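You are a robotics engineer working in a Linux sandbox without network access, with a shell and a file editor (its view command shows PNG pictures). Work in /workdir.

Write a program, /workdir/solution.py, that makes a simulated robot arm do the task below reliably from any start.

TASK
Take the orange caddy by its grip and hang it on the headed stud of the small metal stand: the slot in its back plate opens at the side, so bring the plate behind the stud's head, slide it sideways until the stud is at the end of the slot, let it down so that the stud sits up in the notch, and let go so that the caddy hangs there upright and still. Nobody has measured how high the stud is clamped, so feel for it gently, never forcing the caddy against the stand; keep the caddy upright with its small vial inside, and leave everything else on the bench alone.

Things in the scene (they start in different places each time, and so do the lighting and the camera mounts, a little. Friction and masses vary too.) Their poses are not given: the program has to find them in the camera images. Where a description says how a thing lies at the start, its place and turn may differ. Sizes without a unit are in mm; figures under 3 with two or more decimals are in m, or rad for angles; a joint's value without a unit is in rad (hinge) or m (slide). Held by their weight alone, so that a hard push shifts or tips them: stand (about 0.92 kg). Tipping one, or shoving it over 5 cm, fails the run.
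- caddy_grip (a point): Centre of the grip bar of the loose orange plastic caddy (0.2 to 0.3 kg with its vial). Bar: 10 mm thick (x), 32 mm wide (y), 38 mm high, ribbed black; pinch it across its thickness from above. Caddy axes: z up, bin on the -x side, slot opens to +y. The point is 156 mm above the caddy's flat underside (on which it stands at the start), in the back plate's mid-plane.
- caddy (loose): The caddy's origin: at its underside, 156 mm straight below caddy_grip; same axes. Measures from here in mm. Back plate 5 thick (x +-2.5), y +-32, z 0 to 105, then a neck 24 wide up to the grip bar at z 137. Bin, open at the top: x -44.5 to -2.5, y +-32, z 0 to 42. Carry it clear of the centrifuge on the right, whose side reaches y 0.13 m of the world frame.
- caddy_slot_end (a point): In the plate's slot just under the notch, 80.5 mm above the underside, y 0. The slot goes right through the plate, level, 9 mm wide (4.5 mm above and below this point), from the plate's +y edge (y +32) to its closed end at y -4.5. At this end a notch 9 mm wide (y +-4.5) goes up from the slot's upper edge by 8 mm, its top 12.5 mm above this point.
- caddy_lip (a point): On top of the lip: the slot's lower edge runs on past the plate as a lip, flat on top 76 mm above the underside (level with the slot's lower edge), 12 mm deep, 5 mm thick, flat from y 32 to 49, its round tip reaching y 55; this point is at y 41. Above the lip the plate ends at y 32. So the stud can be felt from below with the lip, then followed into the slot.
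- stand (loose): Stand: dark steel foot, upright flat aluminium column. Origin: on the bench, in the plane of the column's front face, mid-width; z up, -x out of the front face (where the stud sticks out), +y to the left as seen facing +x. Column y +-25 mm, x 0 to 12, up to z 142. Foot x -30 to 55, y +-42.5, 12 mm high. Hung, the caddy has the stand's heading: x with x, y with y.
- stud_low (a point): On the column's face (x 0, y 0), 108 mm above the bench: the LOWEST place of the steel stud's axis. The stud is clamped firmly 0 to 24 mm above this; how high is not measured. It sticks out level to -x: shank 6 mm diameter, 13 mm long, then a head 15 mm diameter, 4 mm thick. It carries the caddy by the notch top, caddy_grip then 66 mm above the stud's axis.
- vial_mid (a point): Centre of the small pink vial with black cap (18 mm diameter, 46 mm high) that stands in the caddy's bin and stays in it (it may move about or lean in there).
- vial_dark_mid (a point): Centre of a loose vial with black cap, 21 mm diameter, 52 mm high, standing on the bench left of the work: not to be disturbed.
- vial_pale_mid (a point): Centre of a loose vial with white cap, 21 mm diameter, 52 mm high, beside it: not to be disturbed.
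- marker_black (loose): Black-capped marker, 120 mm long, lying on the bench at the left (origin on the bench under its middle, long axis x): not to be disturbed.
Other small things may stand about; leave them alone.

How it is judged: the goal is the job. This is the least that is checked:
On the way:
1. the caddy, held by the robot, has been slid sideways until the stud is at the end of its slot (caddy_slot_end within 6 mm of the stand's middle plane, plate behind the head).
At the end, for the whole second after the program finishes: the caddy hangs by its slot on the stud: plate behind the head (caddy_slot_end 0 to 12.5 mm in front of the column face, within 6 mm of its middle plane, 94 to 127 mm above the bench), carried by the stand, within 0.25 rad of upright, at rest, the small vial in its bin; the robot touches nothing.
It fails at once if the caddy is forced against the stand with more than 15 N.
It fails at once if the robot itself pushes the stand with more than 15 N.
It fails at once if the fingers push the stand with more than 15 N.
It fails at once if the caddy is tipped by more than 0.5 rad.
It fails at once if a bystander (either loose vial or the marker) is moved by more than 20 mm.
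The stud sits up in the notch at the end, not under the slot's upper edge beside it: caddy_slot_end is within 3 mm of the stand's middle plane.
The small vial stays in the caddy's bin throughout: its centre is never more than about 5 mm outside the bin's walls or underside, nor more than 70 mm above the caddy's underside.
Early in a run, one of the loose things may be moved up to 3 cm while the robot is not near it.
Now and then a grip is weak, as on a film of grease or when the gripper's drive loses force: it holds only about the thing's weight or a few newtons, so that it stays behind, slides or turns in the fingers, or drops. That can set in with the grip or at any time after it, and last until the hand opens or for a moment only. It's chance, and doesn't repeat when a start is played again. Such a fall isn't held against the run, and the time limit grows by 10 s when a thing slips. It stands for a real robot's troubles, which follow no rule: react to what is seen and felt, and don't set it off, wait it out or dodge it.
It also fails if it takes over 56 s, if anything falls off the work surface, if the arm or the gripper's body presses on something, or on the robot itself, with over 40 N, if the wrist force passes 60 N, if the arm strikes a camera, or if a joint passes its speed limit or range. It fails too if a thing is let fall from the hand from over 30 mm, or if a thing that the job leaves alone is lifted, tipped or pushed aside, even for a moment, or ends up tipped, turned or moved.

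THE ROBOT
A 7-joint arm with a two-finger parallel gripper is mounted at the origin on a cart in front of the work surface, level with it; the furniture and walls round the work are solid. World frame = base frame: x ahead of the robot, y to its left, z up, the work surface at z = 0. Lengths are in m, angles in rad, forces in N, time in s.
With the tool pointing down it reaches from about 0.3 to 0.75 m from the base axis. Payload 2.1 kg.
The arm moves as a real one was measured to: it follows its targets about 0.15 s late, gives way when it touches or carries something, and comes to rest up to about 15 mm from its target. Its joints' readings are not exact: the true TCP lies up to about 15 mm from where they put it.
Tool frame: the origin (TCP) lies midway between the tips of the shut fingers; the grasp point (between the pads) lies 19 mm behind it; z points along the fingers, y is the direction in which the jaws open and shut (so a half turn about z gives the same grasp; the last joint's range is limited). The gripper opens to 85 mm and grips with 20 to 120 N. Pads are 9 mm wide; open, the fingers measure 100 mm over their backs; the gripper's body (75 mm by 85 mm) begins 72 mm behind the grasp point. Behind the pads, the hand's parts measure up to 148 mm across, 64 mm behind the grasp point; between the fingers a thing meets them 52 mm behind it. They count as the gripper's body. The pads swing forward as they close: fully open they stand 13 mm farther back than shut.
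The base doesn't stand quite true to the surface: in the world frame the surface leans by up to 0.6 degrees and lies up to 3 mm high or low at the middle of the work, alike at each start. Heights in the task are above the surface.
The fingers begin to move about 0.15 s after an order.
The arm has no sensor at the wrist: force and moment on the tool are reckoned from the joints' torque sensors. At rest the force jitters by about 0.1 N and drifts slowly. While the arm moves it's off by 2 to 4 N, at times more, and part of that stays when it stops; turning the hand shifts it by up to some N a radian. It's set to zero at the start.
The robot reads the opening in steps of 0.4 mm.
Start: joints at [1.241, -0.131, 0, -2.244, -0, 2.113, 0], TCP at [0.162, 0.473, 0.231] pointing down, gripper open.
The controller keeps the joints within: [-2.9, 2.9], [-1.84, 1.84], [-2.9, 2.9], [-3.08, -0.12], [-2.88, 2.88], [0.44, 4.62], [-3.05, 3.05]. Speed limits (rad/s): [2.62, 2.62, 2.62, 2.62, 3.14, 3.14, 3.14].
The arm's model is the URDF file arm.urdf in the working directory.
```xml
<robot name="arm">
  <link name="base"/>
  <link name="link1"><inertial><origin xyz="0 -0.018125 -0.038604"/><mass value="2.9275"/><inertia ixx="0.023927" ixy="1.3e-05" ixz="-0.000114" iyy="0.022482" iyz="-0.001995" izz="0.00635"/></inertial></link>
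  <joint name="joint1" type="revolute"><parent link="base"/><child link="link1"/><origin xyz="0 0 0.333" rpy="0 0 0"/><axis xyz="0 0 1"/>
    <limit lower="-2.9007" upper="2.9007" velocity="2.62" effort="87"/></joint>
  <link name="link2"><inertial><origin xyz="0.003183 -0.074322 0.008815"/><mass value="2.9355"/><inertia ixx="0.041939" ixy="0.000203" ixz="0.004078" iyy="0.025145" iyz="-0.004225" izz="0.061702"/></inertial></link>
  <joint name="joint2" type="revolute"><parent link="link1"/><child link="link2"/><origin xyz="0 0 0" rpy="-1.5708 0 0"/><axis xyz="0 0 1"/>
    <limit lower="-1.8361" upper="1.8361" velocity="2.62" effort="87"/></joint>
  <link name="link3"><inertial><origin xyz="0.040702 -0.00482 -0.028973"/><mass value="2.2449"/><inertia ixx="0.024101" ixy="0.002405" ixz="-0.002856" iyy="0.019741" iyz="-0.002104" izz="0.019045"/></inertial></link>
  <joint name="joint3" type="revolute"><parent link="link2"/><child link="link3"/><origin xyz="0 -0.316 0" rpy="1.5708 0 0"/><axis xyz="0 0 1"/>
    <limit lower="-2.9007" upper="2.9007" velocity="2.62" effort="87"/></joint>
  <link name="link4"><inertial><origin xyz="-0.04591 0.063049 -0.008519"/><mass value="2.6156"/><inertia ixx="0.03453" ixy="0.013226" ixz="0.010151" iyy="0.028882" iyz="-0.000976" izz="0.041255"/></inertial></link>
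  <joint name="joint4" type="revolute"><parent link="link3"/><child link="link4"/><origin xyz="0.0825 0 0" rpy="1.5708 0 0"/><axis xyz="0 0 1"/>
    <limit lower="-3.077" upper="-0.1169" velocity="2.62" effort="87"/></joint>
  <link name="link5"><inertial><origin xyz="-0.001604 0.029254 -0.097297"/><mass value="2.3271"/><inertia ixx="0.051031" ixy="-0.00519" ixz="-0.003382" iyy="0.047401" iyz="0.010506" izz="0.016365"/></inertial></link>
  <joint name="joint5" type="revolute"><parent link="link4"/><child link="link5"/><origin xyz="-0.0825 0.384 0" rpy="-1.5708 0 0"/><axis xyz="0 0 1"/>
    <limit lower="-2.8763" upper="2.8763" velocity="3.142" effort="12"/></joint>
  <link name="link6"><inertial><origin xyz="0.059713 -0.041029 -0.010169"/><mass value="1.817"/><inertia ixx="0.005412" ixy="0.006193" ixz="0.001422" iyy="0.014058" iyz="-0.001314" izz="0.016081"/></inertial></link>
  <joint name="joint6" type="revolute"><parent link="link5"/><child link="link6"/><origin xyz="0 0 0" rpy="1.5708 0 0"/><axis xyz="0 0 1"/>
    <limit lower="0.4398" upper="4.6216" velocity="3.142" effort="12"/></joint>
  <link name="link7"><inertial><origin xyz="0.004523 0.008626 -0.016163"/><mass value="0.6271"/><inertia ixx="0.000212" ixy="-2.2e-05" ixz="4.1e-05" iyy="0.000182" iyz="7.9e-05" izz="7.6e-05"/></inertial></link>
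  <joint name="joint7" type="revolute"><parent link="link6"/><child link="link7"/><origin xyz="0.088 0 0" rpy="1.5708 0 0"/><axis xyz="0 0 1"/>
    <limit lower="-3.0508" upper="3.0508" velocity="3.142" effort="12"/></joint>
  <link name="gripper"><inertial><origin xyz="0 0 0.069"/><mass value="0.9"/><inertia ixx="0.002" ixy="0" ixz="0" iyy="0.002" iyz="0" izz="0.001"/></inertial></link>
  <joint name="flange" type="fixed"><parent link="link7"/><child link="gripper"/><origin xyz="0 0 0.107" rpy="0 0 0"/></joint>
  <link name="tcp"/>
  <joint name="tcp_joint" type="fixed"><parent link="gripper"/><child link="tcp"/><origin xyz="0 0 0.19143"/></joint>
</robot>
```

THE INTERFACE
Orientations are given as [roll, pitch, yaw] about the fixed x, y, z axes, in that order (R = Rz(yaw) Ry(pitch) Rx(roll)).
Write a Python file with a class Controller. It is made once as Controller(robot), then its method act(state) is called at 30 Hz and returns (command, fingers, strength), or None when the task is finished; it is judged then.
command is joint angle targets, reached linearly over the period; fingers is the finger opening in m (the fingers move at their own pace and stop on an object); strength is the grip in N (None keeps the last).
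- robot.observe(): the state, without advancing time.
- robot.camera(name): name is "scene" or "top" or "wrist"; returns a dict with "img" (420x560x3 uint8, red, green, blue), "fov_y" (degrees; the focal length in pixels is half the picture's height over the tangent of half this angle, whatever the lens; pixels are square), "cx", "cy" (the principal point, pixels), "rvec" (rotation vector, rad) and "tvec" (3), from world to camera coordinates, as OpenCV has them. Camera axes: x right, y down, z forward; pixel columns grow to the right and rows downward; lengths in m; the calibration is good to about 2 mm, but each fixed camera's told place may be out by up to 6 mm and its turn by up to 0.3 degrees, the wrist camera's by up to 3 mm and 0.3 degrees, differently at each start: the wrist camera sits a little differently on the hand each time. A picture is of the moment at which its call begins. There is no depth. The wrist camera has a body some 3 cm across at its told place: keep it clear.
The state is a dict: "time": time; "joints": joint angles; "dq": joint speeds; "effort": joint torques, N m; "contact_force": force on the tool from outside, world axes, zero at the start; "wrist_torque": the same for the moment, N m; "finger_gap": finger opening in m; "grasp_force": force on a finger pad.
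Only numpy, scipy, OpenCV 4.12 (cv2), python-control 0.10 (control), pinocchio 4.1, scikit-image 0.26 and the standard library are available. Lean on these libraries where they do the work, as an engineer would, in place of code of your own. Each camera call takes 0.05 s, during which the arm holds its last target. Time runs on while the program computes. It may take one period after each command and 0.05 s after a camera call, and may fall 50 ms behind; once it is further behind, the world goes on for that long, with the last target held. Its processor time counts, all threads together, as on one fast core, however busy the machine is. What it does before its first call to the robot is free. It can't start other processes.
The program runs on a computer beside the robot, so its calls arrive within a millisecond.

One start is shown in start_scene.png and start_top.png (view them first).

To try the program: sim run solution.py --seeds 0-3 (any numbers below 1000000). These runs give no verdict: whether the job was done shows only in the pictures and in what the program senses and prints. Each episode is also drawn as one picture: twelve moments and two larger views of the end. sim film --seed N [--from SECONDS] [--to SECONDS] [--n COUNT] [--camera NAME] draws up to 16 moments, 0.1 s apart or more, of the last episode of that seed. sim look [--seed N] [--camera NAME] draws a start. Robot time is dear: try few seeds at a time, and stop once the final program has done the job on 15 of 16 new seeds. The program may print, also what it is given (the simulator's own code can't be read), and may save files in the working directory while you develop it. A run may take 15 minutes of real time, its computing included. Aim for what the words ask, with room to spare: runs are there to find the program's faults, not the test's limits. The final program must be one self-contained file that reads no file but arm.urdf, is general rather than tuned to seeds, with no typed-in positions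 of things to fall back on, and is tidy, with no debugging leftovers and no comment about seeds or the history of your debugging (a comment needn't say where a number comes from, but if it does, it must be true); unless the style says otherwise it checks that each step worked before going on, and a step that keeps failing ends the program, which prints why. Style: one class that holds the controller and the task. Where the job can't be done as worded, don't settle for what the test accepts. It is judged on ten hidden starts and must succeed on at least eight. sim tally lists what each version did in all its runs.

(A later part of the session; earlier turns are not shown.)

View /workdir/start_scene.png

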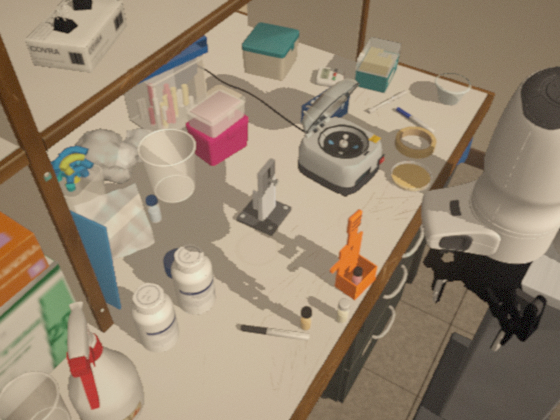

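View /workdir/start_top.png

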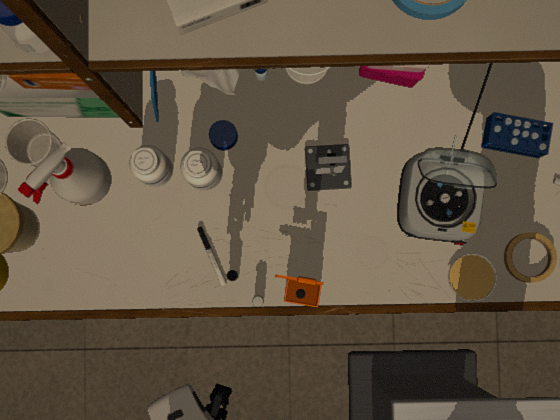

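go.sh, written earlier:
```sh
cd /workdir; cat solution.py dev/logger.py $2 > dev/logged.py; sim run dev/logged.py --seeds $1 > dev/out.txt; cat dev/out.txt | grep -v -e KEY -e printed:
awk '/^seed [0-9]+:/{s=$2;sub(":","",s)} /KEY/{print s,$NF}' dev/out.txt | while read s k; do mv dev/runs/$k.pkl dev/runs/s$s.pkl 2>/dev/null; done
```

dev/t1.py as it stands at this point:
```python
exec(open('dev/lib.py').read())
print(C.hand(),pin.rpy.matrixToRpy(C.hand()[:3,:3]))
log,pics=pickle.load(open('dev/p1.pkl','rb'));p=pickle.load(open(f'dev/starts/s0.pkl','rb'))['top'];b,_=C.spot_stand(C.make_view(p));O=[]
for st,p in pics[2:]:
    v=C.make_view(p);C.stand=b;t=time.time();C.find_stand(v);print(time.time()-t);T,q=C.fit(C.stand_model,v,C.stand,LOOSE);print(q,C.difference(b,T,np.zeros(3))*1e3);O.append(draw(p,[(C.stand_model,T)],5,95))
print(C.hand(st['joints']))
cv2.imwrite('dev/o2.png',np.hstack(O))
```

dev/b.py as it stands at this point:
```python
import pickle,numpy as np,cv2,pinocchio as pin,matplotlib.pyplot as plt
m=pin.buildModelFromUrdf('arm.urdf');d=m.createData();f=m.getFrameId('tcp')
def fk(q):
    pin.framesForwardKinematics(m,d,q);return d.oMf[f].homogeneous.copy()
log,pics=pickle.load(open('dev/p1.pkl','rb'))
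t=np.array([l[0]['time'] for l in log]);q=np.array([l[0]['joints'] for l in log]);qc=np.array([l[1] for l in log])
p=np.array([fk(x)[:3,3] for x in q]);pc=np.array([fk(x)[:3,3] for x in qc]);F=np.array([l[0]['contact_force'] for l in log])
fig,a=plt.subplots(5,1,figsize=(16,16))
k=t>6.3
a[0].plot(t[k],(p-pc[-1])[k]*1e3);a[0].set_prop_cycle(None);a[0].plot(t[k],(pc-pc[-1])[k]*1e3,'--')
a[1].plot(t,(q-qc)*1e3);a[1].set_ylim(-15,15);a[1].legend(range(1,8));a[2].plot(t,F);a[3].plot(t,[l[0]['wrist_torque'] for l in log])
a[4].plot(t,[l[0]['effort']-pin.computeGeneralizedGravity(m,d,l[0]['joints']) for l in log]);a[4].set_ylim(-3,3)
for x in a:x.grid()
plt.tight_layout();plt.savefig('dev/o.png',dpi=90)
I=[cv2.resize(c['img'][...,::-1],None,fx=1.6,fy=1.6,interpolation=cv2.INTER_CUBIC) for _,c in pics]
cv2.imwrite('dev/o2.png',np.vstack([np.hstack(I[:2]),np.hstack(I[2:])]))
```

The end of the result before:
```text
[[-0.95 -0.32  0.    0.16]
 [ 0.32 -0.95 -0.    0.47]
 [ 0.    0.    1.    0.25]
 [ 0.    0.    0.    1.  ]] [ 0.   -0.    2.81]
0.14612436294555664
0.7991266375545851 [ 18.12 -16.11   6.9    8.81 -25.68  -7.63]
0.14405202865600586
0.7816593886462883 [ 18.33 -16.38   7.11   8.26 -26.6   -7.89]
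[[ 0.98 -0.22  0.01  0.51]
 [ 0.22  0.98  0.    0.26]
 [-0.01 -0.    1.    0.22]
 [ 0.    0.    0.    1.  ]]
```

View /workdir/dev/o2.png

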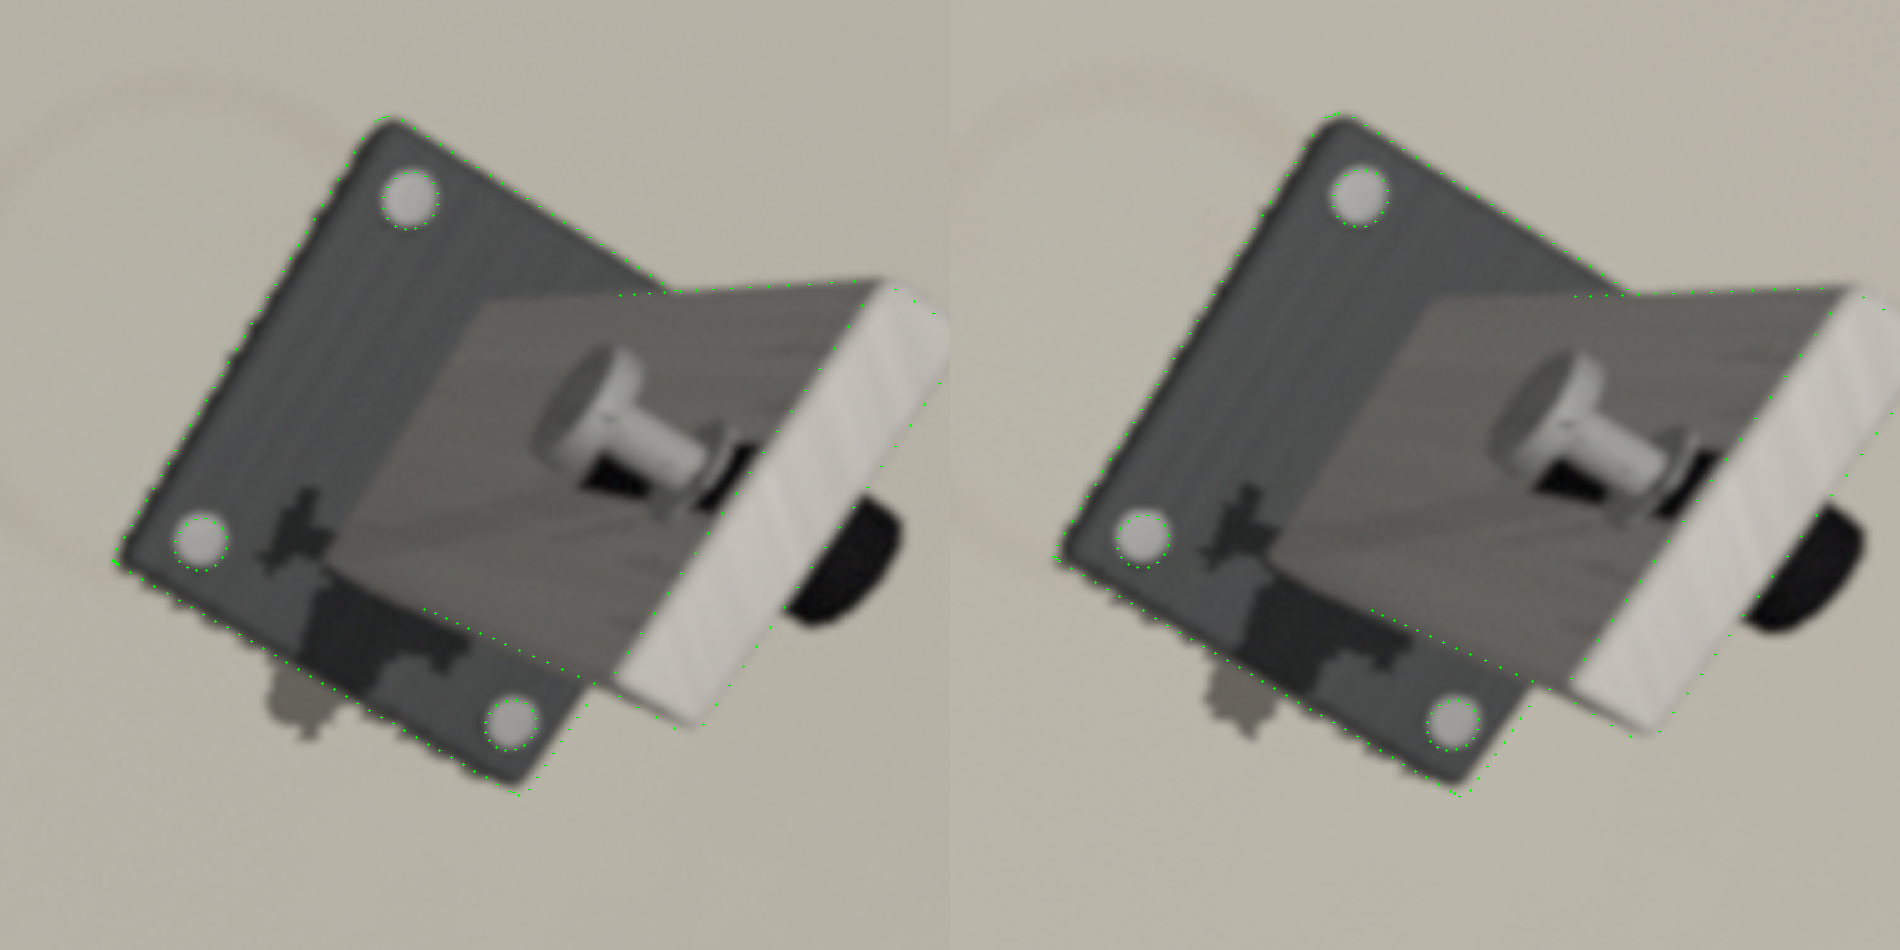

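```bash
cd /workdir; cat > dev/t2.py <<'E'
exec(open('dev/lib.py').read())
log,pics=pickle.load(open('dev/p1.pkl','rb'))
for st,p in pics:
    g=p['img'].astype(float).mean(2);rows=np.arange(3,190 if p is not pics[3][1] and p is not pics[2][1] else 170)
    d=g[:,2:260]-g[:,:258];xs=[]
    for r in rows:
        k=d[r].argmax();w=np.maximum(d[r,k-2:k+3],0);xs.append(1+(w*np.arange(k-2,k+3)).sum()/w.sum())
    c=np.polyfit(rows-208,xs,2);print(c*[1e5,1,1],np.std(np.polyval(c,rows-208)-xs), 'k1~',c[0]*398**2/(c[2]-281))
E
python dev/t2.py; bash dev/go.sh 1
```

```text
[ -0.5    0.02 203.1 ] 0.08549513203461548 k1~ 0.010119954118206174
[ -0.48   0.02 211.35] 0.09403083652058432 k1~ 0.010824387296716772
[ 1.   -0.1  80.15] 0.050516503010862135 k1~ -0.007857779466662438
[ 0.82 -0.11 97.62] 0.06068033268442901 k1~ -0.007041383355054437
seed 1: ran (13.22 s, 0.15 s of it while the program computed)
  peaks (forces smoothed over 0.04 s; joint_speed as a share of its limit): {'wrist_N': 3.14, 'joint_speed': 0.44}
    11.9 s: the plate met the stand on its way in
seed 1 drawn, picture: /workdir/pics/film_24_1.png
1 run
```

```bash
cd /workdir; cat > dev/show.py <<'E'
exec(open('dev/lib.py').read())
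import matplotlib.pyplot as plt
s=sys.argv[1];L,P,F=load(s)
last={}
for i,ch,pr,T,m in F:last[i,ch]=(T,m)
ref=None
for (i,ch),(T,m) in last.items():
    if ch=='orange':X=np.linalg.solve(P[i][3],T);print(i,'%.1f'%P[i][0],'caddy in hand %.2f'%m,C.apply(X,GRIP)*1e3,pin.log3(X[:3,:3])*1e3,'slot',C.apply(X,SLOT_END)*1e3)
for (i,ch),(T,m) in last.items():
    if ch=='grey':print(i,'%.1f'%P[i][0],'stand %.2f'%m,C.apply(T,np.array([0,0,.12]))*1e3,pin.rpy.matrixToRpy(T[:3,:3])*1e3)
idx=[int(a) for a in sys.argv[2:]] or np.linspace(1,len(P)-1,6).astype(int)
O=[draw(P[i][2],[(C.caddy_model if ch=='orange' else C.stand_model,T) for (j,ch),(T,m) in last.items() if j==i%len(P)],3,135,(280,205)) for i in idx]
k=(len(O)+1)//2;O+=[O[0]*0]*(2*k-len(O));cv2.imwrite('dev/o2.png',np.vstack([np.hstack(O[:k]),np.hstack(O[k:])]))
t=np.array([l['st']['time'] for l in L]);fig,a=plt.subplots(5,1,figsize=(18,14),sharex=True)
a[0].plot(t,[l['lag']*1e3 for l in L]);a[0].set_ylim(-4,4);a[1].plot(t,[l['push'] for l in L]);a[1].set_ylim(-6,6);a[2].plot(t,[l['I'] for l in L])
a[3].plot(t,[(l['st']['finger_gap']*1e3,l['st']['grasp_force']) for l in L]);S=L[-1]['stand'];a[4].plot(t,[(np.linalg.solve(S,l['hand'])[:3,3]-GRIP)*1e3 for l in L]);a[4].set_ylim(-60,70)
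for i in range(1,len(L)):
    if L[i]['step']!=L[i-1]['step']:
        a[3].text(t[i],50,L[i]['step'],rotation=90)
        for x in a:x.axvline(t[i],c='k',lw=.5)
for x in a:x.grid()
plt.tight_layout();plt.savefig('dev/o.png',dpi=90)
E
python dev/show.py 1 1 2 3 4 6 -1
```

View /workdir/dev/o2.png

View /workdir/dev/o.png

```text
0 0.0 caddy in hand 0.85 [-333.11  182.68  -93.49] [   -2.81    -3.73 -2866.83] slot [-333.23  182.47 -168.99]
2 3.7 caddy in hand 0.95 [-28.28   7.45 -84.25] [ -2.82  -0.7  -23.88] slot [ -28.23    7.24 -159.75]
3 4.8 caddy in hand 0.91 [ -1.4    0.43 -43.14] [ 0.26 -3.43  0.92] slot [  -1.14    0.45 -118.64]
4 6.0 caddy in hand 0.93 [-0.69 -0.56 -0.11] [ 6.39  1.62 -3.61] slot [ -0.81  -0.08 -75.61]
5 7.0 caddy in hand 0.93 [-0.59 -0.17  0.58] [ 4.57  1.38 -3.55] slot [ -0.69   0.17 -74.92]
6 7.3 caddy in hand 0.91 [-0.59 -0.21  0.76] [ 5.17  1.2  -3.1 ] slot [ -0.69   0.18 -74.74]
7 7.7 caddy in hand 0.93 [-0.6  -0.27  0.73] [ 5.59  1.25 -1.96] slot [ -0.7    0.15 -74.77]
8 7.8 caddy in hand 0.93 [-0.56 -0.27  0.7 ] [ 5.51  1.28 -2.15] slot [ -0.66   0.14 -74.8 ]
9 8.2 caddy in hand 0.92 [-0.6  -0.17  0.58] [ 4.72  1.34 -2.47] slot [ -0.7    0.19 -74.92]
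10 8.6 caddy in hand 0.92 [-0.56 -0.32  0.52] [ 5.88  1.51 -2.51] slot [ -0.68   0.12 -74.98]
11 9.0 caddy in hand 0.92 [-0.61 -0.31  0.51] [ 5.71  1.7  -1.85] slot [ -0.74   0.12 -74.98]
13 9.5 caddy in hand 0.93 [-0.58 -0.29  0.55] [ 5.73  1.75 -1.53] slot [ -0.71   0.15 -74.95]
14 9.8 caddy in hand 0.94 [-0.59 -0.23  0.61] [ 5.58  1.73 -0.91] slot [ -0.72   0.19 -74.88]
15 10.2 caddy in hand 0.92 [-0.59 -0.14  1.14] [ 5.4   0.78 -2.06] slot [ -0.65   0.27 -74.36]
16 10.4 caddy in hand 0.94 [-0.58  0.13  1.25] [ 3.7   0.82 -1.71] slot [ -0.64   0.41 -74.24]
17 11.1 caddy in hand 0.91 [-0.58  0.28  1.38] [ 2.66  0.63 -1.68] slot [ -0.63   0.48 -74.12]
18 11.4 caddy in hand 0.91 [-0.61  0.23  1.28] [ 3.08  0.77 -1.46] slot [ -0.66   0.46 -74.22]
19 11.8 caddy in hand 0.92 [-0.55  0.35  1.38] [2.88 0.95 1.48] slot [ -0.62   0.56 -74.12]
0 0.0 stand 0.94 [530.79 302.39 119.97] [ -0.07  -1.46 221.8 ]
1 2.3 stand 0.88 [566.87 280.06 123.33] [ -1.33 -21.18 214.17]
12 9.1 stand 0.88 [566.16 281.77 124.28] [ -6.43 -21.67 212.5 ]
16 10.4 stand 0.82 [565.33 281.63 124.01] [ -5.34 -24.45 211.32]
17 11.1 stand 0.81 [565.35 281.55 123.97] [ -4.87 -24.46 212.13]
18 11.4 stand 0.82 [565.36 281.59 123.92] [ -5.42 -24.6  212.08]
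19 11.8 stand 0.84 [565.21 281.56 123.96] [ -5.19 -25.5  212.97]
```

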